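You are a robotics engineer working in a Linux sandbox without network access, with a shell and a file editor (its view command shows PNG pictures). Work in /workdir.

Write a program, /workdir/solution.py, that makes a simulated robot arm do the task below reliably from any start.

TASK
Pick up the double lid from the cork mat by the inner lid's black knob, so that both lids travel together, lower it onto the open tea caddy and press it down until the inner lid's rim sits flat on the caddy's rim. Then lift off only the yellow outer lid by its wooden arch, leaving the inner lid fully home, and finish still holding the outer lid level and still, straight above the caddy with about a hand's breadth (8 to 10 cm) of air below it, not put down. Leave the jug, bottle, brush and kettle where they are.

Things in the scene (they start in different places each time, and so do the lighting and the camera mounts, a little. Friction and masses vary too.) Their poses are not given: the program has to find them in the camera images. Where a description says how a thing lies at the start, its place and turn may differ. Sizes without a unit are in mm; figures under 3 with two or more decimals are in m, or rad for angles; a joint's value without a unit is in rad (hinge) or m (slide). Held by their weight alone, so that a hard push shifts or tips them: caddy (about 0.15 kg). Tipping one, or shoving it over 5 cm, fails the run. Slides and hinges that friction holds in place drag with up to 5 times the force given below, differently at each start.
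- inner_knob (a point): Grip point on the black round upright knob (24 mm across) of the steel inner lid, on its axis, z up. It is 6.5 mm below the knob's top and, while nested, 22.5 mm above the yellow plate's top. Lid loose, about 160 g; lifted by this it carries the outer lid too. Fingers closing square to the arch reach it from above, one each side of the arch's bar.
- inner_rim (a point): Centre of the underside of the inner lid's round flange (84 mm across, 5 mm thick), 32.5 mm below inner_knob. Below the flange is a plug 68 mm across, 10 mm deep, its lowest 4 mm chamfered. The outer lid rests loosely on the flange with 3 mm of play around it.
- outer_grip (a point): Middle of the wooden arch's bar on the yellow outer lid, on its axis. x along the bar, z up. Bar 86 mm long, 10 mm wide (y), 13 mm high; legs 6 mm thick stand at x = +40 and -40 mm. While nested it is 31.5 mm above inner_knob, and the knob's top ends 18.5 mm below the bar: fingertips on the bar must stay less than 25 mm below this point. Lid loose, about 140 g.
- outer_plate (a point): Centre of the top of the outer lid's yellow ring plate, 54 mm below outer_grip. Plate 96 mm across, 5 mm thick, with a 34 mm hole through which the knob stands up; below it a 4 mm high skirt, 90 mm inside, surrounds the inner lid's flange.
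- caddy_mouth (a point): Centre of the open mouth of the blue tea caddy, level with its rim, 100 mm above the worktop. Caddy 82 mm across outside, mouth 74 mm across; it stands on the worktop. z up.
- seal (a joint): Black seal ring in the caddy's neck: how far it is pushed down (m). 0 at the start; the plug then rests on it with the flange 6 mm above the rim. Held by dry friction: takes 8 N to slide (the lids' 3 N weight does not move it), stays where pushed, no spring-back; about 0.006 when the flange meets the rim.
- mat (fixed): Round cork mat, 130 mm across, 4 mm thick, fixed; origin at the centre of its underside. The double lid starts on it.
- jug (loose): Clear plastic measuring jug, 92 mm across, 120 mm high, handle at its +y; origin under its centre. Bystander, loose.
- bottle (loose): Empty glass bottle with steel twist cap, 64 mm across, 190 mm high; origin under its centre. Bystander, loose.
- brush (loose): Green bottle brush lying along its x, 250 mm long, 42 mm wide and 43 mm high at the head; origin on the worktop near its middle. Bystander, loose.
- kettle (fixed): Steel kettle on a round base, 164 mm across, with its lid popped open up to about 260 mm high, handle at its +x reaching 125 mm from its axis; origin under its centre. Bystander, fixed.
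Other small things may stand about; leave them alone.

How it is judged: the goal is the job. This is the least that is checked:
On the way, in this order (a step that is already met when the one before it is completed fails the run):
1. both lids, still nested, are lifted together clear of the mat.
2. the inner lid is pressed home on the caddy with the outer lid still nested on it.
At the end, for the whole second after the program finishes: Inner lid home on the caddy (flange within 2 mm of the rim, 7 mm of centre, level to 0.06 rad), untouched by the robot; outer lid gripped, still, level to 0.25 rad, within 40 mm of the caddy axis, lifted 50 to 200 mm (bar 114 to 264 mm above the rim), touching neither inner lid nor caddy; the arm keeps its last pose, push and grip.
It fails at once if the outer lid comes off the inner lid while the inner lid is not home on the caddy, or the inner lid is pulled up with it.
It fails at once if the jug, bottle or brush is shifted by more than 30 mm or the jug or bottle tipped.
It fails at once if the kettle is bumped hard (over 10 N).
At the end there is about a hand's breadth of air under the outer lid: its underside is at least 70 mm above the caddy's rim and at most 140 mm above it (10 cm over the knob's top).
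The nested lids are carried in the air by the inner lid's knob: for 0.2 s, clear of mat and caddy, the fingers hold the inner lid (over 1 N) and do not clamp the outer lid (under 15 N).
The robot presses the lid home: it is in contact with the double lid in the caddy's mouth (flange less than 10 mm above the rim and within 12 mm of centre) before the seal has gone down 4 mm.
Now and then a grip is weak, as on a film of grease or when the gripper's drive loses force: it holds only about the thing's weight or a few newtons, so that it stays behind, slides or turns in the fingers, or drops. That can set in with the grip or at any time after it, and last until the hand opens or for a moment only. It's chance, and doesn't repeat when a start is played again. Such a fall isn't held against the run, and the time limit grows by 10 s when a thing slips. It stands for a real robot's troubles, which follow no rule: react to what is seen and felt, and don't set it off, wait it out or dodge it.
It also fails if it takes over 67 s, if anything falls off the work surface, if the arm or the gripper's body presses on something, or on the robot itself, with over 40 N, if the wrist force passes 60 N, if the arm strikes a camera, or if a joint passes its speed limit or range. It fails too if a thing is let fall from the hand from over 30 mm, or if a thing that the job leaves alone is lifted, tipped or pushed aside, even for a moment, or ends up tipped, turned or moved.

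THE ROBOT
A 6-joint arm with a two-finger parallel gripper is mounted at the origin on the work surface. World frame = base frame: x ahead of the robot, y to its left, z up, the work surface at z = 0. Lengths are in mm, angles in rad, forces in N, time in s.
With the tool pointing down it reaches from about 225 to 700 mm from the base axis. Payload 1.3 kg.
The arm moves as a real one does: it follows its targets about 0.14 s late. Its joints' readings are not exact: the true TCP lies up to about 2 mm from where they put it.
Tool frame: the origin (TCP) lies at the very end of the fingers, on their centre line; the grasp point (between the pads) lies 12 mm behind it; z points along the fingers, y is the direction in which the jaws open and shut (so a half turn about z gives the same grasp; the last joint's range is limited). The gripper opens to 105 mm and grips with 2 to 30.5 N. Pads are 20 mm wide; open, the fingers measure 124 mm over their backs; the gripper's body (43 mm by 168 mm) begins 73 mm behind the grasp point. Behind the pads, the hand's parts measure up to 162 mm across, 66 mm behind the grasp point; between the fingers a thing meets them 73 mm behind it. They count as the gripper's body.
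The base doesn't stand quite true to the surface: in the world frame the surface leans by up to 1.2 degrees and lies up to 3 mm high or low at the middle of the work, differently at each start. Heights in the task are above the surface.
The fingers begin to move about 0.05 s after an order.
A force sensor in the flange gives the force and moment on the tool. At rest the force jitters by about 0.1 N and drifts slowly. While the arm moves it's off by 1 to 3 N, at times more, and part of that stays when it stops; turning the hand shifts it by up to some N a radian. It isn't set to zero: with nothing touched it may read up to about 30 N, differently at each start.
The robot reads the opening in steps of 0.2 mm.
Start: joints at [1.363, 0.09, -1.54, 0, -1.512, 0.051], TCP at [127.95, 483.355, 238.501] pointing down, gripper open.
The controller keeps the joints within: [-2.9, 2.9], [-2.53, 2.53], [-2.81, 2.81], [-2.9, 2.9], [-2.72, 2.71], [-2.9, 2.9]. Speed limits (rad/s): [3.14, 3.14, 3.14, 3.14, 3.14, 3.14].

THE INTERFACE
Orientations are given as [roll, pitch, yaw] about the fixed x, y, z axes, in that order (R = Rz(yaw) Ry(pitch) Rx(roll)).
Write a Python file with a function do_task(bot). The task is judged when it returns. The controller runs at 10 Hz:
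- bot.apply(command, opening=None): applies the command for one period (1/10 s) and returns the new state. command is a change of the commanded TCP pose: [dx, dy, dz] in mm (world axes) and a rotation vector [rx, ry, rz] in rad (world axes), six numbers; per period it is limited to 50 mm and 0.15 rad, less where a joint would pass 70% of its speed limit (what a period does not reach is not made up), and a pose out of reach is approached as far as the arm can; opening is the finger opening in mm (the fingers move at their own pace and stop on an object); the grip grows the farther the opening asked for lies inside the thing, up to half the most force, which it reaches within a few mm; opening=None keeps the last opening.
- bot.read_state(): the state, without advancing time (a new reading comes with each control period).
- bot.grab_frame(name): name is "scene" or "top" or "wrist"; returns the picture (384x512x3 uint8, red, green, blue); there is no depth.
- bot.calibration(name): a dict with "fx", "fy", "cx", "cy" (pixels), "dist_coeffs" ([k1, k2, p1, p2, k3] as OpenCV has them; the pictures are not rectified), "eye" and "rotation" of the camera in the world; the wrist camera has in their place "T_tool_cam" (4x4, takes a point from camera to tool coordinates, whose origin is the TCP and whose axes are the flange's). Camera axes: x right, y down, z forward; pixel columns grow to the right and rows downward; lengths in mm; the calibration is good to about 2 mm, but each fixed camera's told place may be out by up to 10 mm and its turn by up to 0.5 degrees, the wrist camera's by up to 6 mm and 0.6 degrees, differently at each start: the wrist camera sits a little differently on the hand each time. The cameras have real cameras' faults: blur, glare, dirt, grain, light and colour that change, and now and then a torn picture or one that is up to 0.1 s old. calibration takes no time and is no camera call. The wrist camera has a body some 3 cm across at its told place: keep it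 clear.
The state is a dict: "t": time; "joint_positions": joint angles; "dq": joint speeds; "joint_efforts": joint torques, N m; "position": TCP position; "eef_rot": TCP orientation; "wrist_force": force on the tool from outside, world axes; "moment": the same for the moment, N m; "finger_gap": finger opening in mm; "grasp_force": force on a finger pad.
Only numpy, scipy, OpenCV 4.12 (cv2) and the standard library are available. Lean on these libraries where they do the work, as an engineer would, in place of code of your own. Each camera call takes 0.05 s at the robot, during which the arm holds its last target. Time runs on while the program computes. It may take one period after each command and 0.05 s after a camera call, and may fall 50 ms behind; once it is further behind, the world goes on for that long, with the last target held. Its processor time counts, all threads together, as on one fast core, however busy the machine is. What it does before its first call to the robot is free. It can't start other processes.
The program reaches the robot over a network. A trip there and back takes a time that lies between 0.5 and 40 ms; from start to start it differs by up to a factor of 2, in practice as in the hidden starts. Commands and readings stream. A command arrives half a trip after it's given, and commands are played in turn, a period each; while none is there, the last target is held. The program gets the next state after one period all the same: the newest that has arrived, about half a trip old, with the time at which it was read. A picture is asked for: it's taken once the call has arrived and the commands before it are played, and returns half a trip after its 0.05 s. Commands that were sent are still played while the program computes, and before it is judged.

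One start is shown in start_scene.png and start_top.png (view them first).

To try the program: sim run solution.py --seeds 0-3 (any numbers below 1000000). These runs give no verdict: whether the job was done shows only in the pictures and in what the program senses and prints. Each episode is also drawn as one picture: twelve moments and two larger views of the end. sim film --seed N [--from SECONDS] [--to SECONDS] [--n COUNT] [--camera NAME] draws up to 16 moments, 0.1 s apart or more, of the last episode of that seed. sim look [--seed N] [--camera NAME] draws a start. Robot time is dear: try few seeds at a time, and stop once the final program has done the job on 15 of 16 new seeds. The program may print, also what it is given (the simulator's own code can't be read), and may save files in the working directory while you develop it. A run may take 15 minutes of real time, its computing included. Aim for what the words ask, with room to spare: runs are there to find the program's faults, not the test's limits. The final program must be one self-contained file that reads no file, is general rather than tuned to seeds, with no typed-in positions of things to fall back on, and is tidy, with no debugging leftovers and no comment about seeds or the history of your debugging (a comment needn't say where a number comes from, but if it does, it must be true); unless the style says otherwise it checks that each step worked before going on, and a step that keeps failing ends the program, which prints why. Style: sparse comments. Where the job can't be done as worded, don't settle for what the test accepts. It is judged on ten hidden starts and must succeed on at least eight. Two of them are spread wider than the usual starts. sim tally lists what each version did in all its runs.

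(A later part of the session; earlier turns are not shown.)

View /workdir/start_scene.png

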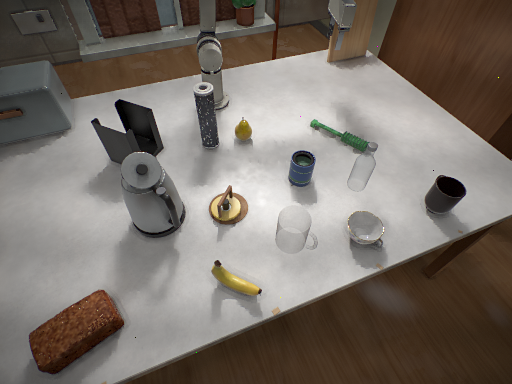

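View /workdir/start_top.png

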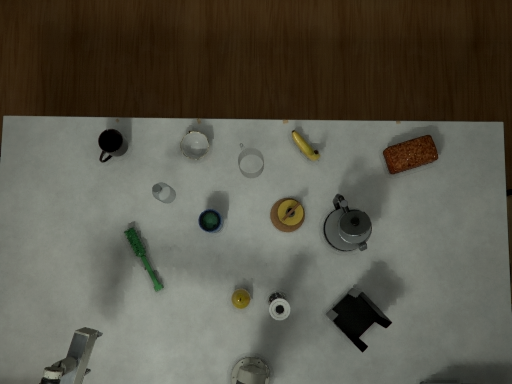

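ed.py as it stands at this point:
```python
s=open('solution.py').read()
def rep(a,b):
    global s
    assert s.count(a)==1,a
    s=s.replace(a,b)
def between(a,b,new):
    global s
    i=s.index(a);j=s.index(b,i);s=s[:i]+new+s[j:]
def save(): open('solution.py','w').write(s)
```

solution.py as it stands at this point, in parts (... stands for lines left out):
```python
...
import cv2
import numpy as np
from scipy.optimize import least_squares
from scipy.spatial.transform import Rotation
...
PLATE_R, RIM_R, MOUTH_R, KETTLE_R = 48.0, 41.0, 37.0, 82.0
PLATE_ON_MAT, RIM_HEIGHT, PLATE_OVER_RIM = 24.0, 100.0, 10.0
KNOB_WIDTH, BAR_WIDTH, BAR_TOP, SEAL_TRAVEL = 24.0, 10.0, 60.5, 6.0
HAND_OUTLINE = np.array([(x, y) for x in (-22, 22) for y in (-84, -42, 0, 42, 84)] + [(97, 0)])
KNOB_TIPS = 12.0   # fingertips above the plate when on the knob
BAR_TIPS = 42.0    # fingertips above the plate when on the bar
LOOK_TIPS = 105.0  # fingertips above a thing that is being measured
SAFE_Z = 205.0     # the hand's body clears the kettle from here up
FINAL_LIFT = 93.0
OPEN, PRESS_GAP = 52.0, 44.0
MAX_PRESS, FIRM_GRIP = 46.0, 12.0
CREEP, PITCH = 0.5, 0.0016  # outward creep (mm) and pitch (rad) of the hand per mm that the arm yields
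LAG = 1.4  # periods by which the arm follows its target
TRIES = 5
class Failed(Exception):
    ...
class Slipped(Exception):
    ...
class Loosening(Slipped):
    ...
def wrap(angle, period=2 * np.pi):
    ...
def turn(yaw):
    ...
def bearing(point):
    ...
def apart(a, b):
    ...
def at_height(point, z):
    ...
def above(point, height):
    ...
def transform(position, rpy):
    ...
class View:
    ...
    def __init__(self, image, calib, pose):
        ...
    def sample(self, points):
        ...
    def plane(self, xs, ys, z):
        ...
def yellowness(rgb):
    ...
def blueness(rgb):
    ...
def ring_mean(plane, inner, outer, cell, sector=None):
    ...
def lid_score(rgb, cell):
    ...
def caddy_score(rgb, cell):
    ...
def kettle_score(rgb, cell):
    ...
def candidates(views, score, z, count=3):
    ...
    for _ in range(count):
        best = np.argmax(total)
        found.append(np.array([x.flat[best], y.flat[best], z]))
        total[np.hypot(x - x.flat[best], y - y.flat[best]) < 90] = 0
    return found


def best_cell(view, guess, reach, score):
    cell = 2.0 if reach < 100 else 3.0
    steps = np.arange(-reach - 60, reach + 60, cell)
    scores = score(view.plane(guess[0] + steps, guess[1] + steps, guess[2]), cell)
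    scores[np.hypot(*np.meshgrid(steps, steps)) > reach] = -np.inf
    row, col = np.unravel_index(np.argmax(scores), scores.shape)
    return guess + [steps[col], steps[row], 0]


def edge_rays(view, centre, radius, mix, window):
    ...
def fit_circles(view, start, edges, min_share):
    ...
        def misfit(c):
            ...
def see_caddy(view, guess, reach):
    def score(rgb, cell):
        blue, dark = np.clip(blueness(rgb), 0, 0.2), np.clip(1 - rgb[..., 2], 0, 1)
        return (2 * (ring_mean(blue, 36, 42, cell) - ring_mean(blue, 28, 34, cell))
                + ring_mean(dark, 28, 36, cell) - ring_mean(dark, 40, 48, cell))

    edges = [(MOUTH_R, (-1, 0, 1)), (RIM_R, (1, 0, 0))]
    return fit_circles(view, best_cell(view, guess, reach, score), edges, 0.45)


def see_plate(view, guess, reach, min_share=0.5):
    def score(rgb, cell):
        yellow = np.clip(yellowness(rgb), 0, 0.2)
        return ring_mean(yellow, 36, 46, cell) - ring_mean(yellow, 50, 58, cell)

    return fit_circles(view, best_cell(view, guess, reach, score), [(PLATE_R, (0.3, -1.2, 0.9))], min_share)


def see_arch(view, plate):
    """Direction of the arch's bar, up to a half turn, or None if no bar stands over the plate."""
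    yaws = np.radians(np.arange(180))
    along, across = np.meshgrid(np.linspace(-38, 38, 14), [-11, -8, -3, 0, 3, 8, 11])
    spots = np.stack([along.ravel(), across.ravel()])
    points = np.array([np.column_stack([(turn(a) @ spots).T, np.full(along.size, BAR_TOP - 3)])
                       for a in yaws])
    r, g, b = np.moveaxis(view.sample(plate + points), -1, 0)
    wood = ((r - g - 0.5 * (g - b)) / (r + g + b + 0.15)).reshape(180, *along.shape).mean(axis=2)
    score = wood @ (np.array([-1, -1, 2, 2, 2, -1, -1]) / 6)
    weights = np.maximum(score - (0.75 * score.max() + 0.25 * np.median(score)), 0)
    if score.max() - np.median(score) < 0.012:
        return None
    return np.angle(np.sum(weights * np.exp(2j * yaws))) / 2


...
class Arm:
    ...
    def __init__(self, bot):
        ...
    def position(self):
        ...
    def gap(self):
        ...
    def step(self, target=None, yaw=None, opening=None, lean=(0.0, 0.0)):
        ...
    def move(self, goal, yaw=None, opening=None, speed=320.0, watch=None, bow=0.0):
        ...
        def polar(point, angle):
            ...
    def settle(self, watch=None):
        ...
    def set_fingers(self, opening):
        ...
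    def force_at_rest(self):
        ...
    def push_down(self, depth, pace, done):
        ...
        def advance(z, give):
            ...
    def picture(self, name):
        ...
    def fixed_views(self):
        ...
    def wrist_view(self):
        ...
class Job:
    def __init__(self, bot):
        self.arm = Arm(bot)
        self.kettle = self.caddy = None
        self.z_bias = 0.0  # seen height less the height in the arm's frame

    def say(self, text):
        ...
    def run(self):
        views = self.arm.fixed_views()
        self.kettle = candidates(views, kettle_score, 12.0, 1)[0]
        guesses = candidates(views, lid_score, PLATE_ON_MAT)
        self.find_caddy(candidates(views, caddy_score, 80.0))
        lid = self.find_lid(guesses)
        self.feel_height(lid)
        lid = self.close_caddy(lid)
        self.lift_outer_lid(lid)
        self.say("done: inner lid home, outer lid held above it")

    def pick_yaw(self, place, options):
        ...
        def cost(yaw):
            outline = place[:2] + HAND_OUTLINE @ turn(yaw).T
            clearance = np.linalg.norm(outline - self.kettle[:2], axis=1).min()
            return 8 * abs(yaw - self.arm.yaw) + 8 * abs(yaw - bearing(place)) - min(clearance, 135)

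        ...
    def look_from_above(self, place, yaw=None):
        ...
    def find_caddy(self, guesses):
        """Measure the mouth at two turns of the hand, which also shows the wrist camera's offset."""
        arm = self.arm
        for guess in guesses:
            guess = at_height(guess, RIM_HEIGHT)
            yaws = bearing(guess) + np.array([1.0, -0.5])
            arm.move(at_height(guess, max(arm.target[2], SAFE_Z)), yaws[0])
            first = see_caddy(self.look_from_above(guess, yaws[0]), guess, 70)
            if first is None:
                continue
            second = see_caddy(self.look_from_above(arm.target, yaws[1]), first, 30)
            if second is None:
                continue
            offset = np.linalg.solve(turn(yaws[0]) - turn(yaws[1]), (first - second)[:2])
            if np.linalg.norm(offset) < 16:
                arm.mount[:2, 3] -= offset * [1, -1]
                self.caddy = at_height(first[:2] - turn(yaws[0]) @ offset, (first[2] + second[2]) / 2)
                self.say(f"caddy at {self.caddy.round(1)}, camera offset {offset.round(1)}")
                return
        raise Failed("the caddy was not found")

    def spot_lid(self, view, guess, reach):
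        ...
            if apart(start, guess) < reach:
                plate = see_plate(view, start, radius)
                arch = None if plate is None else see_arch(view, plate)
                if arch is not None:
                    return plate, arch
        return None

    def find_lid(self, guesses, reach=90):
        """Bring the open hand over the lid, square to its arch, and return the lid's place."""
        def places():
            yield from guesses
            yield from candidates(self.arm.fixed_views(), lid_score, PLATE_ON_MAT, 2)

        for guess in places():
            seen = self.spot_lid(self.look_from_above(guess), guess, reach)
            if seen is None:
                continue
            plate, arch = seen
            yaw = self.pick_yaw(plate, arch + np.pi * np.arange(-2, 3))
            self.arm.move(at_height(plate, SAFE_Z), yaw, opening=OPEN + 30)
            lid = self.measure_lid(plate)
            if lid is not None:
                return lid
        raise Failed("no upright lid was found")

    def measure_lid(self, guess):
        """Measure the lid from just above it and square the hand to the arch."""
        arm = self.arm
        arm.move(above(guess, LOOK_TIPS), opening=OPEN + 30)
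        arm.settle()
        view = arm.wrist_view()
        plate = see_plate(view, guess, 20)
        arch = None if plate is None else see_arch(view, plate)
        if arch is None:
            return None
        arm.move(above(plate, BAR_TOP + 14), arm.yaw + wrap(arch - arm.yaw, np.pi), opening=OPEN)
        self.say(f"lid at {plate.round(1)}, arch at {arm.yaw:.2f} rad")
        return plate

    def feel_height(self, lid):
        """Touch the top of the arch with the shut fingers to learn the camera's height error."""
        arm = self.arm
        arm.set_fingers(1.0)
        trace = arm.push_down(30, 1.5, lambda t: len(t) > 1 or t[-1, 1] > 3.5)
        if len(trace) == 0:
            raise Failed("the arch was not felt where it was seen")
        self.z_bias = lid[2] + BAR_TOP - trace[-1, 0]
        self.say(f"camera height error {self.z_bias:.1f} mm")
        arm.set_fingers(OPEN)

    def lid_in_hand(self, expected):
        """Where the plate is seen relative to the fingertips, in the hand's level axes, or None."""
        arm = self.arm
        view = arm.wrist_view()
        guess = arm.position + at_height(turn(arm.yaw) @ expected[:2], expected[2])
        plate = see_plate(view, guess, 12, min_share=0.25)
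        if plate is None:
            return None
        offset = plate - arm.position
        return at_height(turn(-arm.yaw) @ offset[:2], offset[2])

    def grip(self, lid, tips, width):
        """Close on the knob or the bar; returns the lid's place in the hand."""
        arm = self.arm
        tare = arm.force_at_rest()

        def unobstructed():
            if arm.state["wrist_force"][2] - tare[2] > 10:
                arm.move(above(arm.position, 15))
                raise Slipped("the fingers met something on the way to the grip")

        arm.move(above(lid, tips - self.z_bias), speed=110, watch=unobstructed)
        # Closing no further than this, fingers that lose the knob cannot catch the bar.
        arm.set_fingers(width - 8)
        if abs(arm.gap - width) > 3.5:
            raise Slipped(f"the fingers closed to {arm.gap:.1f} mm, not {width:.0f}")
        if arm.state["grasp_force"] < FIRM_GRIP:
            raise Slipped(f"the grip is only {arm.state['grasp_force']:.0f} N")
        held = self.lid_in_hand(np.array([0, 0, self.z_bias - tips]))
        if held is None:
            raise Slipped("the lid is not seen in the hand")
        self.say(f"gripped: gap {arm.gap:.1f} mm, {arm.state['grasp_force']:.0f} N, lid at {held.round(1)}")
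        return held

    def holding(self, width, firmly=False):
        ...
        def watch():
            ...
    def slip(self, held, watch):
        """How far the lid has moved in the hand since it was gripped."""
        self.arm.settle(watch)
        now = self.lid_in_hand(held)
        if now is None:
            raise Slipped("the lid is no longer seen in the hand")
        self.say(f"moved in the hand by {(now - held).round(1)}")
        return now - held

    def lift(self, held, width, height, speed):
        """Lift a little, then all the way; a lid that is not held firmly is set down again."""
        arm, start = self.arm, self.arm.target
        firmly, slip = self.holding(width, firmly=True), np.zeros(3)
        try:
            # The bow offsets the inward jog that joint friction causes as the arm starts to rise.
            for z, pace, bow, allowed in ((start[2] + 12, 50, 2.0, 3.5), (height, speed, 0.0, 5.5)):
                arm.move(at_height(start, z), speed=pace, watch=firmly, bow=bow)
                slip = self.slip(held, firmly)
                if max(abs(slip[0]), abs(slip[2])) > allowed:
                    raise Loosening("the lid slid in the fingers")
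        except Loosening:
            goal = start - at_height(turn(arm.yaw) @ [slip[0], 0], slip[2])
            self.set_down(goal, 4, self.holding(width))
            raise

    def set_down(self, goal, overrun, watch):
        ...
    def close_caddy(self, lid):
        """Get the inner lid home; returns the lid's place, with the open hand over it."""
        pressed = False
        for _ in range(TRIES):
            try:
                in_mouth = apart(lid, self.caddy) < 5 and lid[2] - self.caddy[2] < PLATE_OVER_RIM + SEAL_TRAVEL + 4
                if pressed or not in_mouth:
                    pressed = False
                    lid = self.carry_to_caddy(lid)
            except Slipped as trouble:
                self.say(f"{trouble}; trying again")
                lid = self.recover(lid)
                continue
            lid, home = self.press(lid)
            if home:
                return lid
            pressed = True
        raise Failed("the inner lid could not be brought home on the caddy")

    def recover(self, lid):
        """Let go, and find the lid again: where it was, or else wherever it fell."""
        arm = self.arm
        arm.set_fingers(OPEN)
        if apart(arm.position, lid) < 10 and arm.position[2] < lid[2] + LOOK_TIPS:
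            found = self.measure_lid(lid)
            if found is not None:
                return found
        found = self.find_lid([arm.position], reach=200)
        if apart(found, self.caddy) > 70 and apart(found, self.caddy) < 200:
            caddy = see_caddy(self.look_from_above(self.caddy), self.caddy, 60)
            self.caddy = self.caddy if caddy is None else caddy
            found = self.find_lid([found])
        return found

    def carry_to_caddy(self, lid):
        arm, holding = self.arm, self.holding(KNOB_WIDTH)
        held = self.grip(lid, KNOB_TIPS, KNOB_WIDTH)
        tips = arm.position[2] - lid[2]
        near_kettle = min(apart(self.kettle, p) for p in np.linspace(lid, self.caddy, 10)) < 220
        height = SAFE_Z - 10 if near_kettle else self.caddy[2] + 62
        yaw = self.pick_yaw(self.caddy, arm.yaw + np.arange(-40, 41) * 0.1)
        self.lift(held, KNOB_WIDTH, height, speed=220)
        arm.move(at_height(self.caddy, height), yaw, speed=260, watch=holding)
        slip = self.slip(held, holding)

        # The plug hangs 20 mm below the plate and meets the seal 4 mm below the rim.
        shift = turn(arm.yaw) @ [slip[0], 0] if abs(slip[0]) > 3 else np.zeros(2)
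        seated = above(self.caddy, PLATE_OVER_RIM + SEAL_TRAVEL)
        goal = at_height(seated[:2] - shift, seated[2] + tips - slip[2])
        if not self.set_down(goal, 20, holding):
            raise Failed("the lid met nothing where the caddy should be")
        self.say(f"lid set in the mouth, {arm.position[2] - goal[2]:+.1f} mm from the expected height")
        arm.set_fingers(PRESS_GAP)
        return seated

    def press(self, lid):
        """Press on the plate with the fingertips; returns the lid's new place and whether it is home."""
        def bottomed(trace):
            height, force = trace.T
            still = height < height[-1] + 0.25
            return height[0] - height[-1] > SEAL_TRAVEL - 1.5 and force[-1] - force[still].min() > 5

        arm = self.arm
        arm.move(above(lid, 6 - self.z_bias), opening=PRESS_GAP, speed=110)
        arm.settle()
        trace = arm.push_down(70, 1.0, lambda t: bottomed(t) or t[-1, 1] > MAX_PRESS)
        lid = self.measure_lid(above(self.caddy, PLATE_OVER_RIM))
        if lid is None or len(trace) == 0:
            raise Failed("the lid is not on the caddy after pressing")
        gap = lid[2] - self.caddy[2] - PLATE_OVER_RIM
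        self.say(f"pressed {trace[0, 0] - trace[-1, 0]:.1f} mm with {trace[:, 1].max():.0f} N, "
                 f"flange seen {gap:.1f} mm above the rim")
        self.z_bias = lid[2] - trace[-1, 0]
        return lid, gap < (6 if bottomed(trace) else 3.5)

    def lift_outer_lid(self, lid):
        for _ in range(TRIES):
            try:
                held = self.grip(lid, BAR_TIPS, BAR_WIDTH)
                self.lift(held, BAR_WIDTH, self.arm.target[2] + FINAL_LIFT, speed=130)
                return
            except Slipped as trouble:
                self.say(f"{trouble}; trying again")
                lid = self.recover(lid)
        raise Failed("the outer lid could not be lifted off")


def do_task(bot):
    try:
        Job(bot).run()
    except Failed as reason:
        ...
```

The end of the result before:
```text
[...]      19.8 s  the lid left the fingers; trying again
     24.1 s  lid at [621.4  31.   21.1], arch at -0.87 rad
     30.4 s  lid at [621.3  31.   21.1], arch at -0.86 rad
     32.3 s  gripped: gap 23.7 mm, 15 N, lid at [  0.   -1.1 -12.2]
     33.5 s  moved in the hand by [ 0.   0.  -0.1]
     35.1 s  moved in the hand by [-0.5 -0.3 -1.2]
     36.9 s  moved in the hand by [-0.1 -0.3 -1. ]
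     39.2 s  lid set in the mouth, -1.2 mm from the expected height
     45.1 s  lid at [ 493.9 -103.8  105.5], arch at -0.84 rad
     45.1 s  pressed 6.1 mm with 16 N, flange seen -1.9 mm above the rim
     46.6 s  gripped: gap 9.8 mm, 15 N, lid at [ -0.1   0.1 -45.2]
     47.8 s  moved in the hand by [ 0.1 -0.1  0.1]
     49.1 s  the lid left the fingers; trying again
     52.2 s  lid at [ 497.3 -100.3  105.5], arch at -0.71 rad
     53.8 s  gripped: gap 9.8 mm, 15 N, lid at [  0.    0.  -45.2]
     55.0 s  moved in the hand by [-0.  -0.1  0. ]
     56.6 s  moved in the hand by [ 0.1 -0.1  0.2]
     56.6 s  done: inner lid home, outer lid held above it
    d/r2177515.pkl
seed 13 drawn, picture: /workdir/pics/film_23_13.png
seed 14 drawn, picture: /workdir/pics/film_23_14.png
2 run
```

```bash
cd /workdir; cat > t3.py <<'E'
import glob,pickle,sys
from solution import *
rng=np.random.default_rng(0)
def deg(im,k):
    f=im.astype(np.float32);m=np.median(f)
    if k=='over': f=f*330/m
    if k=='over2': f=f*300/m*.75+90
    if k=='dark': f=f*45/m+rng.normal(0,4,f.shape)
    if k=='noise': f=f+rng.normal(0,.11*m,f.shape)
    if k=='blur': f=cv2.GaussianBlur(f,(0,0),2)
    if k=='tint': f=f*[1.2,1,.7]
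    if k=='smudge':
        y,x=np.mgrid[:384,:512];a=.85*np.exp(-((x-256-rng.normal()*25)**2+(y-190-rng.normal()*25)**2)/2/45**2)[...,None]
        f=(cv2.GaussianBlur(f,(0,0),3)*a+f*(1-a))*(1-a)+a*m
    return np.clip(f,0,255).astype(np.uint8)
R={}
for f in sorted(glob.glob('d/r*.pkl')):
    tr,vs=pickle.load(open(f,'rb'))
    for i,kind in((2,'caddy'),(4,'lidhigh'),(5,'lidlow'),(6,'held')):
        n,im,c,pose=vs[i];p=tr[n-1][2]['position']
        def run(im):
            v=View(im,c,pose)
            if kind=='caddy': r=see_caddy(v,at_height(p,100),70);return None if r is None else np.r_[r,0]
            r=see_plate(v,at_height(p,24),*{'lidhigh':(90,),'lidlow':(20,),'held':(12,.25)}[kind])
            if r is None: return None
            a=0 if kind=='held' else see_arch(v,r)
            return None if a is None else np.r_[r,a]
        r0=run(im)
        for k in('over','over2','dark','noise','blur','tint','smudge'):
            r=run(deg(im,k))
            R.setdefault((kind,k),[]).append([np.nan]*3 if r is None else [apart(r,r0),abs(r[2]-r0[2]),abs(wrap(r[3]-r0[3],np.pi))])
for k,v in R.items():
    v=np.array(v);print(k,'fail',np.isnan(v[:,0]).sum(),'/',len(v),'med',np.nanmedian(v,0).round(2),'max',np.nanmax(v,0).round(2))
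E
python3 t3.py 2>&1 | grep -v Warn
```

```text
('caddy', 'over') fail 1 / 21 med [0.46 1.46 0.  ] max [2.47 5.48 0.  ]
('caddy', 'over2') fail 0 / 21 med [0.57 1.96 0.  ] max [ 9.29 14.81  0.  ]
('caddy', 'dark') fail 0 / 21 med [0.14 0.28 0.  ] max [0.98 1.87 0.  ]
('caddy', 'noise') fail 0 / 21 med [0.14 0.25 0.  ] max [0.91 2.13 0.  ]
('caddy', 'blur') fail 0 / 21 med [1.24 4.54 0.  ] max [2.78 6.49 0.  ]
('caddy', 'tint') fail 0 / 21 med [0.01 0.01 0.  ] max [0.2  0.69 0.  ]
('caddy', 'smudge') fail 0 / 21 med [0.11 0.21 0.  ] max [0.44 0.66 0.  ]
('lidhigh', 'over') fail 1 / 21 med [0.59 2.71 0.01] max [ 1.57 17.16  0.26]
('lidhigh', 'over2') fail 5 / 21 med [0.78 3.36 0.01] max [1.39 6.33 0.04]
('lidhigh', 'dark') fail 0 / 21 med [0.43 0.63 0.03] max [1.85 4.23 0.1 ]
('lidhigh', 'noise') fail 2 / 21 med [0.48 0.83 0.03] max [1.02 2.45 0.1 ]
('lidhigh', 'blur') fail 0 / 21 med [0.27 0.48 0.  ] max [0.61 2.06 0.05]
('lidhigh', 'tint') fail 0 / 21 med [0.01 0.03 0.  ] max [0.17 0.58 0.  ]
('lidhigh', 'smudge') fail 6 / 21 med [0.13 0.5  0.01] max [0.83 1.89 0.03]
('lidlow', 'over') fail 0 / 21 med [0.65 1.86 0.01] max [1.61 3.78 0.1 ]
('lidlow', 'over2') fail 1 / 21 med [0.74 2.38 0.01] max [1.75 4.59 0.03]
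('lidlow', 'dark') fail 0 / 21 med [0.28 0.3  0.01] max [1.23 1.74 0.06]
('lidlow', 'noise') fail 1 / 21 med [0.37 0.64 0.02] max [1.03 1.9  0.07]
('lidlow', 'blur') fail 0 / 21 med [0.2 0.4 0. ] max [0.42 0.76 0.01]
('lidlow', 'tint') fail 0 / 21 med [0.01 0.02 0.  ] max [0.29 0.39 0.01]
('lidlow', 'smudge') fail 3 / 21 med [0.33 0.71 0.01] max [0.8  1.94 0.04]
('held', 'over') fail 0 / 21 med [0.87 0.64 0.  ] max [3.68 8.17 0.  ]
('held', 'over2') fail 1 / 21 med [1.01 0.71 0.  ] max [3.59 9.79 0.  ]
('held', 'dark') fail 0 / 21 med [0.33 0.31 0.  ] max [0.6  0.92 0.  ]
('held', 'noise') fail 0 / 21 med [0.36 0.37 0.  ] max [1.14 1.08 0.  ]
('held', 'blur') fail 0 / 21 med [0.35 0.23 0.  ] max [1.02 0.83 0.  ]
('held', 'tint') fail 0 / 21 med [0.02 0.02 0.  ] max [0.09 0.12 0.  ]
('held', 'smudge') fail 0 / 21 med [0.27 0.15 0.  ] max [1.48 1.52 0.  ]
```

```bash
cd /workdir; python3 - <<'E'
from ed import rep,between,save
rep("reach, min_share=0.5)","reach, min_share=0.38)")
between("    weights = np.maximum(score","    return np.angle",'''    if score.max() - np.median(score) < 0.004:
        return None
    yaws_near_best = np.abs(wrap(yaws - yaws[np.argmax(score)], np.pi)) < 0.3
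    weights = np.maximum(score - (0.75 * score.max() + 0.25 * np.median(score)), 0) * yaws_near_best
''')
rep("edges, 0.45)","edges, 0.4)")
rep('''        self.kettle = self.caddy = None
''','''        self.kettle = self.caddy = self.mat = None
        self.caddy_may_have_moved = False
''')
rep('''        lid = self.find_lid(guesses)
        self.feel''','''        lid = self.mat = self.find_lid(guesses)
        self.feel''')
rep('''        for guess in guesses:
            guess = at_height(guess, RIM_HEIGHT)
''','''        for guess in with_second_look(guesses):
            guess = at_height(guess, RIM_HEIGHT)
''')
rep("guess, 70)","guess, 90)")
rep('''def best_cell(''','''def with_second_look(places):
    """The places to look at, with the likeliest seen again from one side in case of dirt or glare."""
    return [places[0], places[0] + [0, -np.copysign(50, places[0][1]), 0], *places[1:]]


def best_cell(''')
rep("yield from guesses","yield from with_second_look(guesses)")
rep("def find_lid(self, guesses, reach=90):","def find_lid(self, guesses, reach=95):")
between("            plate, arch = seen\n","        raise Failed(\"no upright",'''            plate, arch = seen
            yaw = self.pick_yaw(plate, arch + np.pi * np.arange(-2, 3))
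            self.arm.move(at_height(plate, SAFE_Z), yaw, opening=OPEN + 30)
            closer = self.measure_lid(plate)
            return plate if closer is None else closer
''')
between('''        if arch is None:
            return None
        arm.move(above(plate''',"        self.say(f\"lid at",'''        if arch is None:
            arm.move(above(guess, BAR_TOP + 14), opening=OPEN)
            return None
        arm.move(above(plate, BAR_TOP + 14), arm.yaw + wrap(arch - arm.yaw, np.pi), opening=OPEN)
''')
rep('''        """Where the plate is seen relative to the fingertips, in the hand's level axes, or None."""''','''        """The plate's place relative to the fingertips, in the hand's level axes; as expected if it isn't seen."""''')
rep('''        if plate is None:
            return None
        offset''','''        if plate is None:
            self.say("the lid is not seen in the hand; going by the fingers")
            return expected
        offset''')
rep('''        if held is None:
            raise Slipped("the lid is not seen in the hand")
''','')
between("        now = self.lid_in_hand(held)","    def lift(",'''        return self.lid_in_hand(held) - held

''')
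rep("def lift(self, held, width, height, speed):","def lift(self, held, width, height, speed, leeway):")
rep("(height, speed, 0.0, 5.5)","(height, speed, 0.0, leeway)")
rep('''raise Loosening("the lid slid in the fingers")''','''raise Loosening(f"the lid slid in the fingers by {slip.round(1)}")''')
rep("KNOB_WIDTH, height, speed=220)","KNOB_WIDTH, height, speed=220, leeway=5.5)")
rep('''            pressed = True
''','''            pressed = self.caddy_may_have_moved = True
''')
between("        found = self.find_lid([arm.position], reach=200)","    def carry_to_caddy",'''        found = self.find_lid([arm.position], reach=200)
        self.caddy_may_have_moved |= apart(found, self.caddy) < 150
        return found

    def check_caddy(self, height, yaw, watch):
        """With the lid in the hand, stop short of the caddy and measure it again."""
        arm = self.arm
        back = (self.mat - self.caddy) * 135 / apart(self.mat, self.caddy)
        arm.move(at_height(self.caddy + back, height), yaw, speed=260, watch=watch)
        arm.settle(watch)
        view = arm.wrist_view()
        seen = see_caddy(view, self.caddy, 55)
        if seen is not None:
            self.caddy = view.eye + (seen - view.eye) * (self.caddy[2] - view.eye[2]) / (seen[2] - view.eye[2])
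            self.say(f"caddy now at {self.caddy.round(1)}")
        self.caddy_may_have_moved = False

''')
rep('''        arm.move(at_height(self.caddy, height), yaw, speed=260, watch=holding)
''','''        if self.caddy_may_have_moved:
            self.check_caddy(height, yaw, holding)
        arm.move(at_height(self.caddy, height), yaw, speed=260, watch=holding)
''')
rep('''        # The plug hangs 20 mm below the plate and meets the seal 4 mm below the rim.
''','')
between("        lid = self.measure_lid(above(self.caddy, PLATE_OVER_RIM))","    def lift_outer",'''        if len(trace) == 0:
            raise Failed("the fingertips met no lid on the caddy")
        felt = at_height(lid, trace[-1, 0] + self.z_bias)
        seen = self.measure_lid(felt)
        lid = felt if seen is None else seen
        self.z_bias = lid[2] - trace[-1, 0]
        gap = lid[2] - self.caddy[2] - PLATE_OVER_RIM
        self.say(f"pressed {trace[0, 0] - trace[-1, 0]:.1f} mm with {trace[:, 1].max():.0f} N, "
                 f"flange seen {gap:.1f} mm above the rim")
        return lid, gap < (7 if bottomed(trace) else 3.5)

''')
between("    def lift_outer","            except Slipped",'''    def lift_outer_lid(self, lid):
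        end = above(lid, BAR_TIPS + FINAL_LIFT - self.z_bias)
        for _ in range(TRIES):
            try:
                held = self.grip(lid, BAR_TIPS, BAR_WIDTH)
                self.lift(held, BAR_WIDTH, end[2], speed=130, leeway=3.0)
                if apart(lid, end) > 10:
                    self.arm.move(end, speed=200, watch=self.holding(BAR_WIDTH))
                    self.arm.settle(self.holding(BAR_WIDTH))
                return
''')
rep("min(clearance, 135)","min(clearance, 145)")
save()
E
python3 t3.py 2>&1 | grep -v Warn | grep -v 'fail 0'; sed -n '/^class Arm/,$p' solution.py
cat > t4.py <<'E'
import glob,pickle
from solution import *
for f in sorted(glob.glob('d/r*.pkl')):
    tr,vs=pickle.load(open(f,'rb'))
    n,im,c,pose=vs[2];p=tr[n-1][2]['position'];v=View(im,c,pose)
    a=see_plate(v,at_height(p,113),40)
    n,im,c,pose=vs[4];p=tr[n-1][2]['position'];v=View(im,c,pose)
    print(a,see_caddy(v,at_height(p,100),60),see_plate(v,at_height(p,113),40),see_plate(v,np.array([272,48,24.]),40),see_plate(v,at_height(p+[60,120,0],24),200))
E
python3 t4.py
```

```text
('lidhigh', 'over') fail 1 / 21 med [0.59 2.71 0.01] max [ 1.57 17.16  0.36]
('lidhigh', 'over2') fail 2 / 21 med [0.8  3.73 0.01] max [ 1.64 17.43  0.36]
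('lidhigh', 'smudge') fail 1 / 21 med [0.17 0.55 0.01] max [0.83 2.45 0.03]
('lidlow', 'over2') fail 1 / 21 med [0.74 2.38 0.01] max [1.75 4.59 0.03]
('held', 'over2') fail 1 / 21 med [1.01 0.71 0.  ] max [3.59 9.79 0.  ]
class Arm:
    """Moves the hand, pointing down, and keeps track of the commanded pose."""

    def __init__(self, bot):
        self.bot = bot
        self.state = bot.read_state()
        self.target = np.array(self.state["position"], float)
        self.yaw = float(self.state["eef_rot"][2])
        self.lean = np.zeros(2)
        self.wrist_calib = bot.calibration("wrist")
        self.mount = np.array(self.wrist_calib["T_tool_cam"], float)

    @property
    def position(self):
        return np.array(self.state["position"], float)

    @property
    def gap(self):
        return self.state["finger_gap"]

    def step(self, target=None, yaw=None, opening=None, lean=(0.0, 0.0)):
        target = self.target if target is None else target
        yaw = self.yaw if yaw is None else yaw
        self.state = self.bot.apply([*(target - self.target), *(lean - self.lean), yaw - self.yaw], opening)
        self.target, self.yaw, self.lean = np.array(target, float), yaw, np.array(lean)

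    def move(self, goal, yaw=None, opening=None, speed=320.0, watch=None, bow=0.0):
        """Smooth move along an arc about the base, bowed outward; watch is called after each period."""
        def polar(point, angle):
            return np.array([np.hypot(*point[:2]), bearing(point), point[2], angle])

        start, end = polar(self.target, self.yaw), polar(goal, self.yaw if yaw is None else yaw)
        dr, swing, dz, spin = end - start
        length = np.linalg.norm([dr, swing * max(start[0], end[0]), dz])
        seconds = max(1.5 * length / speed, np.sqrt(6 * length / (3 * speed)), 1.5 * abs(spin) / 1.4,
                      1.5 * abs(spin - swing) / 2.0, 0.2)
        for u in np.linspace(0, 1, int(np.ceil(10 * seconds)) + 1)[1:]:
            r, angle, z, hand = start + (end - start) * u * u * (3 - 2 * u)
            r += bow * np.sin(np.pi * u)
            self.step(np.array([r * np.cos(angle), r * np.sin(angle), z]), hand, opening)
            if watch:
                watch()

    def settle(self, watch=None):
        for count in range(10):
            self.step()
            if watch:
                watch()
            if count >= 2 and np.abs(self.state["dq"]).max() < 0.012:
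                break
        if np.linalg.norm(self.position - self.target) > 5:
            self.target = self.position

    def set_fingers(self, opening):
        for count in range(15):
            before = self.gap
            self.step(opening=opening)
            if count >= 2 and abs(self.gap - before) < 0.3:
                break

    def force_at_rest(self):
        readings = []
        for _ in range(2):
            self.step()
            readings.append(self.state["wrist_force"])
        return np.mean(readings, axis=0)

    def push_down(self, depth, pace, done):
        """Push straight down until done(trace) and unload again; the trace holds (height, force) in contact."""
        tare, start = self.force_at_rest()[2], self.target
        outward = start[:2] / np.hypot(*start[:2])
        drift, tilt, trace = np.zeros(2), np.zeros(2), []

        def advance(z, give):
            # The arm is springy: uncorrected, the hand creeps outward under load and drags the lid along.
            axis = transform(start, self.state["eef_rot"])[:3, 2]
            drift[:] += 0.15 * (self.position - start)[:2]
            tilt[:] += 0.15 * axis[:2]
            swing = tilt + PITCH * give * outward
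            self.step(at_height(start[:2] - drift - CREEP * give * outward, z), lean=(-swing[1], swing[0]))

        while self.target[2] > start[2] - depth and not (trace and done(np.array(trace))):
            give = max(self.position[2] - self.target[2] - LAG * pace, 0) if trace else 0
            advance(self.target[2] - pace, give)
            force = self.state["wrist_force"][2] - tare
            if force > 2.5:
                trace.append((self.position[2], force))
        floor = self.position[2]
        while self.position[2] < floor + 0.5 and self.target[2] < floor + 12:
            z = self.target[2] + 2.5
            advance(z, max(floor - z, -6))
        self.step(at_height(start, self.target[2]))
        return np.array(trace)

    def picture(self, name):
        """Median of three frames, against grain and torn pictures."""
        a, b, c = (self.bot.grab_frame(name) for _ in range(3))
        return np.maximum(np.minimum(a, b), np.minimum(np.maximum(a, b), c))

    def fixed_views(self):
        calibs = {name: self.bot.calibration(name) for name in ("top", "scene")}
        return [View(self.picture(name), c, transform(c["eye"], c["rotation"])) for name, c in calibs.items()]

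    def wrist_view(self):
        image = self.picture("wrist")
        self.state = self.bot.read_state()
        return View(image, self.wrist_calib, transform(self.position, self.state["eef_rot"]) @ self.mount)


# ---------------------------------------------------------------- the job

class Job:
    def __init__(self, bot):
        self.arm = Arm(bot)
        self.kettle = self.caddy = self.mat = None
        self.caddy_may_have_moved = False
        self.z_bias = 0.0  # seen height less the height in the arm's frame

    def say(self, text):
        print(f"{self.arm.state['t']:5.1f} s  {text}")

    def run(self):
        views = self.arm.fixed_views()
        self.kettle = candidates(views, kettle_score, 12.0, 1)[0]
        guesses = candidates(views, lid_score, PLATE_ON_MAT)
        self.find_caddy(candidates(views, caddy_score, 80.0))
        lid = self.mat = self.find_lid(guesses)
        self.feel_height(lid)
        lid = self.close_caddy(lid)
        self.lift_outer_lid(lid)
        self.say("done: inner lid home, outer lid held above it")

    def pick_yaw(self, place, options):
        """The option that keeps the hand clear of the kettle with the least turning."""
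        def cost(yaw):
            outline = place[:2] + HAND_OUTLINE @ turn(yaw).T
            clearance = np.linalg.norm(outline - self.kettle[:2], axis=1).min()
            return 8 * abs(yaw - self.arm.yaw) + 8 * abs(yaw - bearing(place)) - min(clearance, 145)

        return min((yaw for yaw in options if abs(yaw - bearing(place)) < 2.5), key=cost)

    def look_from_above(self, place, yaw=None):
        arm = self.arm
        if arm.target[2] < SAFE_Z - 1:
            arm.move(at_height(arm.target, SAFE_Z), opening=OPEN)
        if yaw is None:
            yaw = bearing(place) + np.clip(arm.yaw - bearing(place), -2.0, 2.0)
        arm.move(at_height(place, SAFE_Z), yaw, opening=OPEN + 30)
        arm.settle()
        return arm.wrist_view()

    def find_caddy(self, guesses):
        """Measure the mouth at two turns of the hand, which also shows the wrist camera's offset."""
        arm = self.arm
        for guess in with_second_look(guesses):
            guess = at_height(guess, RIM_HEIGHT)
            yaws = bearing(guess) + np.array([1.0, -0.5])
            arm.move(at_height(guess, max(arm.target[2], SAFE_Z)), yaws[0])
            first = see_caddy(self.look_from_above(guess, yaws[0]), guess, 90)
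            if first is None:
                continue
            second = see_caddy(self.look_from_above(arm.target, yaws[1]), first, 30)
            if second is None:
                continue
            offset = np.linalg.solve(turn(yaws[0]) - turn(yaws[1]), (first - second)[:2])
            if np.linalg.norm(offset) < 16:
                arm.mount[:2, 3] -= offset * [1, -1]
                self.caddy = at_height(first[:2] - turn(yaws[0]) @ offset, (first[2] + second[2]) / 2)
                self.say(f"caddy at {self.caddy.round(1)}, camera offset {offset.round(1)}")
                return
        raise Failed("the caddy was not found")

    def spot_lid(self, view, guess, reach):
        """Plate and arch direction, on the caddy or on the worktop, or None."""
        on_caddy = above(self.caddy, PLATE_OVER_RIM + SEAL_TRAVEL / 2)
        on_worktop = at_height(guess, self.caddy[2] - RIM_HEIGHT + PLATE_ON_MAT)
        for start, radius in ((on_caddy, 40), (on_worktop, reach)):
            if apart(start, guess) < reach:
                plate = see_plate(view, start, radius)
                arch = None if plate is None else see_arch(view, plate)
                if arch is not None:
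                    return plate, arch
        return None

    def find_lid(self, guesses, reach=95):
        """Bring the open hand over the lid, square to its arch, and return the lid's place."""
        def places():
            yield from with_second_look(guesses)
            yield from candidates(self.arm.fixed_views(), lid_score, PLATE_ON_MAT, 2)

        for guess in places():
            seen = self.spot_lid(self.look_from_above(guess), guess, reach)
            if seen is None:
                continue
            plate, arch = seen
            yaw = self.pick_yaw(plate, arch + np.pi * np.arange(-2, 3))
            self.arm.move(at_height(plate, SAFE_Z), yaw, opening=OPEN + 30)
            closer = self.measure_lid(plate)
            return plate if closer is None else closer
        raise Failed("no upright lid was found")

    def measure_lid(self, guess):
        """Measure the lid from just above it and square the hand to the arch."""
        arm = self.arm
        arm.move(above(guess, LOOK_TIPS), opening=OPEN + 30)
        arm.settle()
        view = arm.wrist_view()
        plate = see_plate(view, guess, 20)
        arch = None if plate is None else see_arch(view, plate)
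        if arch is None:
            arm.move(above(guess, BAR_TOP + 14), opening=OPEN)
            return None
        arm.move(above(plate, BAR_TOP + 14), arm.yaw + wrap(arch - arm.yaw, np.pi), opening=OPEN)
        self.say(f"lid at {plate.round(1)}, arch at {arm.yaw:.2f} rad")
        return plate

    def feel_height(self, lid):
        """Touch the top of the arch with the shut fingers to learn the camera's height error."""
        arm = self.arm
        arm.set_fingers(1.0)
        trace = arm.push_down(30, 1.5, lambda t: len(t) > 1 or t[-1, 1] > 3.5)
        if len(trace) == 0:
            raise Failed("the arch was not felt where it was seen")
        self.z_bias = lid[2] + BAR_TOP - trace[-1, 0]
        self.say(f"camera height error {self.z_bias:.1f} mm")
        arm.set_fingers(OPEN)

    def lid_in_hand(self, expected):
        """The plate's place relative to the fingertips, in the hand's level axes; as expected if it isn't seen."""
        arm = self.arm
        view = arm.wrist_view()
        guess = arm.position + at_height(turn(arm.yaw) @ expected[:2], expected[2])
        plate = see_plate(view, guess, 12, min_share=0.25)
        if plate is None:
            self.say("the lid is not seen in the hand; going by the fingers")
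            return expected
        offset = plate - arm.position
        return at_height(turn(-arm.yaw) @ offset[:2], offset[2])

    def grip(self, lid, tips, width):
        """Close on the knob or the bar; returns the lid's place in the hand."""
        arm = self.arm
        tare = arm.force_at_rest()

        def unobstructed():
            if arm.state["wrist_force"][2] - tare[2] > 10:
                arm.move(above(arm.position, 15))
                raise Slipped("the fingers met something on the way to the grip")

        arm.move(above(lid, tips - self.z_bias), speed=110, watch=unobstructed)
        # Closing no further than this, fingers that lose the knob cannot catch the bar.
        arm.set_fingers(width - 8)
        if abs(arm.gap - width) > 3.5:
            raise Slipped(f"the fingers closed to {arm.gap:.1f} mm, not {width:.0f}")
        if arm.state["grasp_force"] < FIRM_GRIP:
            raise Slipped(f"the grip is only {arm.state['grasp_force']:.0f} N")
        held = self.lid_in_hand(np.array([0, 0, self.z_bias - tips]))
        self.say(f"gripped: gap {arm.gap:.1f} mm, {arm.state['grasp_force']:.0f} N, lid at {held.round(1)}")
        return held

    def holding(self, width, firmly=False):
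        """A watch that raises once the grip is lost or, if it has to be firm, once it weakens."""
        def watch():
            if self.arm.gap < width - 4:
                raise Slipped("the lid left the fingers")
            if firmly and self.arm.state["grasp_force"] < FIRM_GRIP:
                raise Loosening("the grip went weak")
        return watch

    def slip(self, held, watch):
        """How far the lid has moved in the hand since it was gripped."""
        self.arm.settle(watch)
        return self.lid_in_hand(held) - held

    def lift(self, held, width, height, speed, leeway):
        """Lift a little, then all the way; a lid that is not held firmly is set down again."""
        arm, start = self.arm, self.arm.target
        firmly, slip = self.holding(width, firmly=True), np.zeros(3)
        try:
            # The bow offsets the inward jog that joint friction causes as the arm starts to rise.
            for z, pace, bow, allowed in ((start[2] + 12, 50, 2.0, 3.5), (height, speed, 0.0, leeway)):
                arm.move(at_height(start, z), speed=pace, watch=firmly, bow=bow)
                slip = self.slip(held, firmly)
                if max(abs(slip[0]), abs(slip[2])) > allowed:
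                    raise Loosening(f"the lid slid in the fingers by {slip.round(1)}")
        except Loosening:
            goal = start - at_height(turn(arm.yaw) @ [slip[0], 0], slip[2])
            self.set_down(goal, 4, self.holding(width))
            raise

    def set_down(self, goal, overrun, watch):
        """Lower the held lid until it bears on something; False if it was not felt."""
        arm = self.arm
        if arm.target[2] > goal[2] + 9:
            arm.move(above(goal, 9), speed=180, watch=watch)
        arm.settle(watch)
        tare = arm.force_at_rest()
        while arm.target[2] > goal[2] - overrun:
            arm.step(above(arm.target, -1.2))
            watch()
            if arm.state["wrist_force"][2] - tare[2] > 3.8:
                return True
        return False

    def close_caddy(self, lid):
        """Get the inner lid home; returns the lid's place, with the open hand over it."""
        pressed = False
        for _ in range(TRIES):
            try:
                in_mouth = apart(lid, self.caddy) < 5 and lid[2] - self.caddy[2] < PLATE_OVER_RIM + SEAL_TRAVEL + 4
                if pressed or not in_mouth:
                    pressed = False
                    lid = self.carry_to_caddy(lid)
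            except Slipped as trouble:
                self.say(f"{trouble}; trying again")
                lid = self.recover(lid)
                continue
            lid, home = self.press(lid)
            if home:
                return lid
            pressed = self.caddy_may_have_moved = True
        raise Failed("the inner lid could not be brought home on the caddy")

    def recover(self, lid):
        """Let go, and find the lid again: where it was, or else wherever it fell."""
        arm = self.arm
        arm.set_fingers(OPEN)
        if apart(arm.position, lid) < 10 and arm.position[2] < lid[2] + LOOK_TIPS:
            found = self.measure_lid(lid)
            if found is not None:
                return found
        found = self.find_lid([arm.position], reach=200)
        self.caddy_may_have_moved |= apart(found, self.caddy) < 150
        return found

    def check_caddy(self, height, yaw, watch):
        """With the lid in the hand, stop short of the caddy and measure it again."""
        arm = self.arm
        back = (self.mat - self.caddy) * 135 / apart(self.mat, self.caddy)
        arm.move(at_height(self.caddy + back, height), yaw, speed=260, watch=watch)
        arm.settle(watch)
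        view = arm.wrist_view()
        seen = see_caddy(view, self.caddy, 55)
        if seen is not None:
            self.caddy = view.eye + (seen - view.eye) * (self.caddy[2] - view.eye[2]) / (seen[2] - view.eye[2])
            self.say(f"caddy now at {self.caddy.round(1)}")
        self.caddy_may_have_moved = False

    def carry_to_caddy(self, lid):
        arm, holding = self.arm, self.holding(KNOB_WIDTH)
        held = self.grip(lid, KNOB_TIPS, KNOB_WIDTH)
        tips = arm.position[2] - lid[2]
        near_kettle = min(apart(self.kettle, p) for p in np.linspace(lid, self.caddy, 10)) < 220
        height = SAFE_Z - 10 if near_kettle else self.caddy[2] + 62
        yaw = self.pick_yaw(self.caddy, arm.yaw + np.arange(-40, 41) * 0.1)
        self.lift(held, KNOB_WIDTH, height, speed=220, leeway=5.5)
        if self.caddy_may_have_moved:
            self.check_caddy(height, yaw, holding)
        arm.move(at_height(self.caddy, height), yaw, speed=260, watch=holding)
        slip = self.slip(held, holding)

        shift = turn(arm.yaw) @ [slip[0], 0] if abs(slip[0]) > 3 else np.zeros(2)
        seated = above(self.caddy, PLATE_OVER_RIM + SEAL_TRAVEL)
        goal = at_height(seated[:2] - shift, seated[2] + tips - slip[2])
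        if not self.set_down(goal, 20, holding):
            raise Failed("the lid met nothing where the caddy should be")
        self.say(f"lid set in the mouth, {arm.position[2] - goal[2]:+.1f} mm from the expected height")
        arm.set_fingers(PRESS_GAP)
        return seated

    def press(self, lid):
        """Press on the plate with the fingertips; returns the lid's new place and whether it is home."""
        def bottomed(trace):
            height, force = trace.T
            still = height < height[-1] + 0.25
            return height[0] - height[-1] > SEAL_TRAVEL - 1.5 and force[-1] - force[still].min() > 5

        arm = self.arm
        arm.move(above(lid, 6 - self.z_bias), opening=PRESS_GAP, speed=110)
        arm.settle()
        trace = arm.push_down(70, 1.0, lambda t: bottomed(t) or t[-1, 1] > MAX_PRESS)
        if len(trace) == 0:
            raise Failed("the fingertips met no lid on the caddy")
        felt = at_height(lid, trace[-1, 0] + self.z_bias)
        seen = self.measure_lid(felt)
        lid = felt if seen is None else seen
        self.z_bias = lid[2] - trace[-1, 0]
        gap = lid[2] - self.caddy[2] - PLATE_OVER_RIM
        self.say(f"pressed {trace[0, 0] - trace[-1, 0]:.1f} mm with {trace[:, 1].max():.0f} N, "
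                 f"flange seen {gap:.1f} mm above the rim")
        return lid, gap < (7 if bottomed(trace) else 3.5)

    def lift_outer_lid(self, lid):
        end = above(lid, BAR_TIPS + FINAL_LIFT - self.z_bias)
        for _ in range(TRIES):
            try:
                held = self.grip(lid, BAR_TIPS, BAR_WIDTH)
                self.lift(held, BAR_WIDTH, end[2], speed=130, leeway=3.0)
                if apart(lid, end) > 10:
                    self.arm.move(end, speed=200, watch=self.holding(BAR_WIDTH))
                    self.arm.settle(self.holding(BAR_WIDTH))
                return
            except Slipped as trouble:
                self.say(f"{trouble}; trying again")
                lid = self.recover(lid)
        raise Failed("the outer lid could not be lifted off")


def do_task(bot):
    try:
        Job(bot).run()
    except Failed as reason:
        print(f"Stopped: {reason}")
None None None None [552.01656799 -76.78925071  26.46795282]
None None None None [ 474.2782681  -103.52273333   22.39049296]
None None None None [389.90660153 189.48954686  19.60488111]
None None [626.99592543 204.60296789  88.89701975] None [604.38833638 224.97790505  22.22533442]
None None None None [ 632.0969533  -134.18793366   18.93712352]
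None [512.86489478 214.37157652  99.97128853] None None [500.48649128 230.24621059  23.86362127]
None None None None [477.17180719 -54.97090823  24.96541125]
None None None None [463.44477796 127.42842569  26.63587344]
None None [573.71552506 -44.05095819  94.05353912] None [543.9692177  -48.71898424  28.35429818]
None None None None [515.7477004   90.61600649  22.51187743]
None None None None [573.14255733 -94.04330982  21.2223021 ]
None [489.95439853  -8.00766057 119.73926645] None None [470.99196507  -3.19994346  16.23582327]
None [575.17318691  38.03577961  91.12141795] None None [559.9446798   52.56848431  13.76883399]
None None [ 529.52538126 -258.94485107   93.90662009] None [ 501.62246329 -256.67532539   29.23342148]
None None None None [596.04863971  74.33971771  20.41885478]
None [667.43158298 142.7395793  100.43234487] None None [654.82048888 157.74638796  26.21001612]
None [480.77793829 238.79211436 101.00228206] [480.81645674 232.58008204  89.94686517] None [465.65366361 253.05285307  26.20744056]
None None None None [ 539.58338096 -216.50316699   30.94531967]
None None None None [520.50802199 161.57095166  23.07300776]
None [650.79949399 162.327106    99.98270472] None None [633.45882174 168.92206546  25.10636365]
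None None None None [637.22843632  59.89213282  21.67953402]
```

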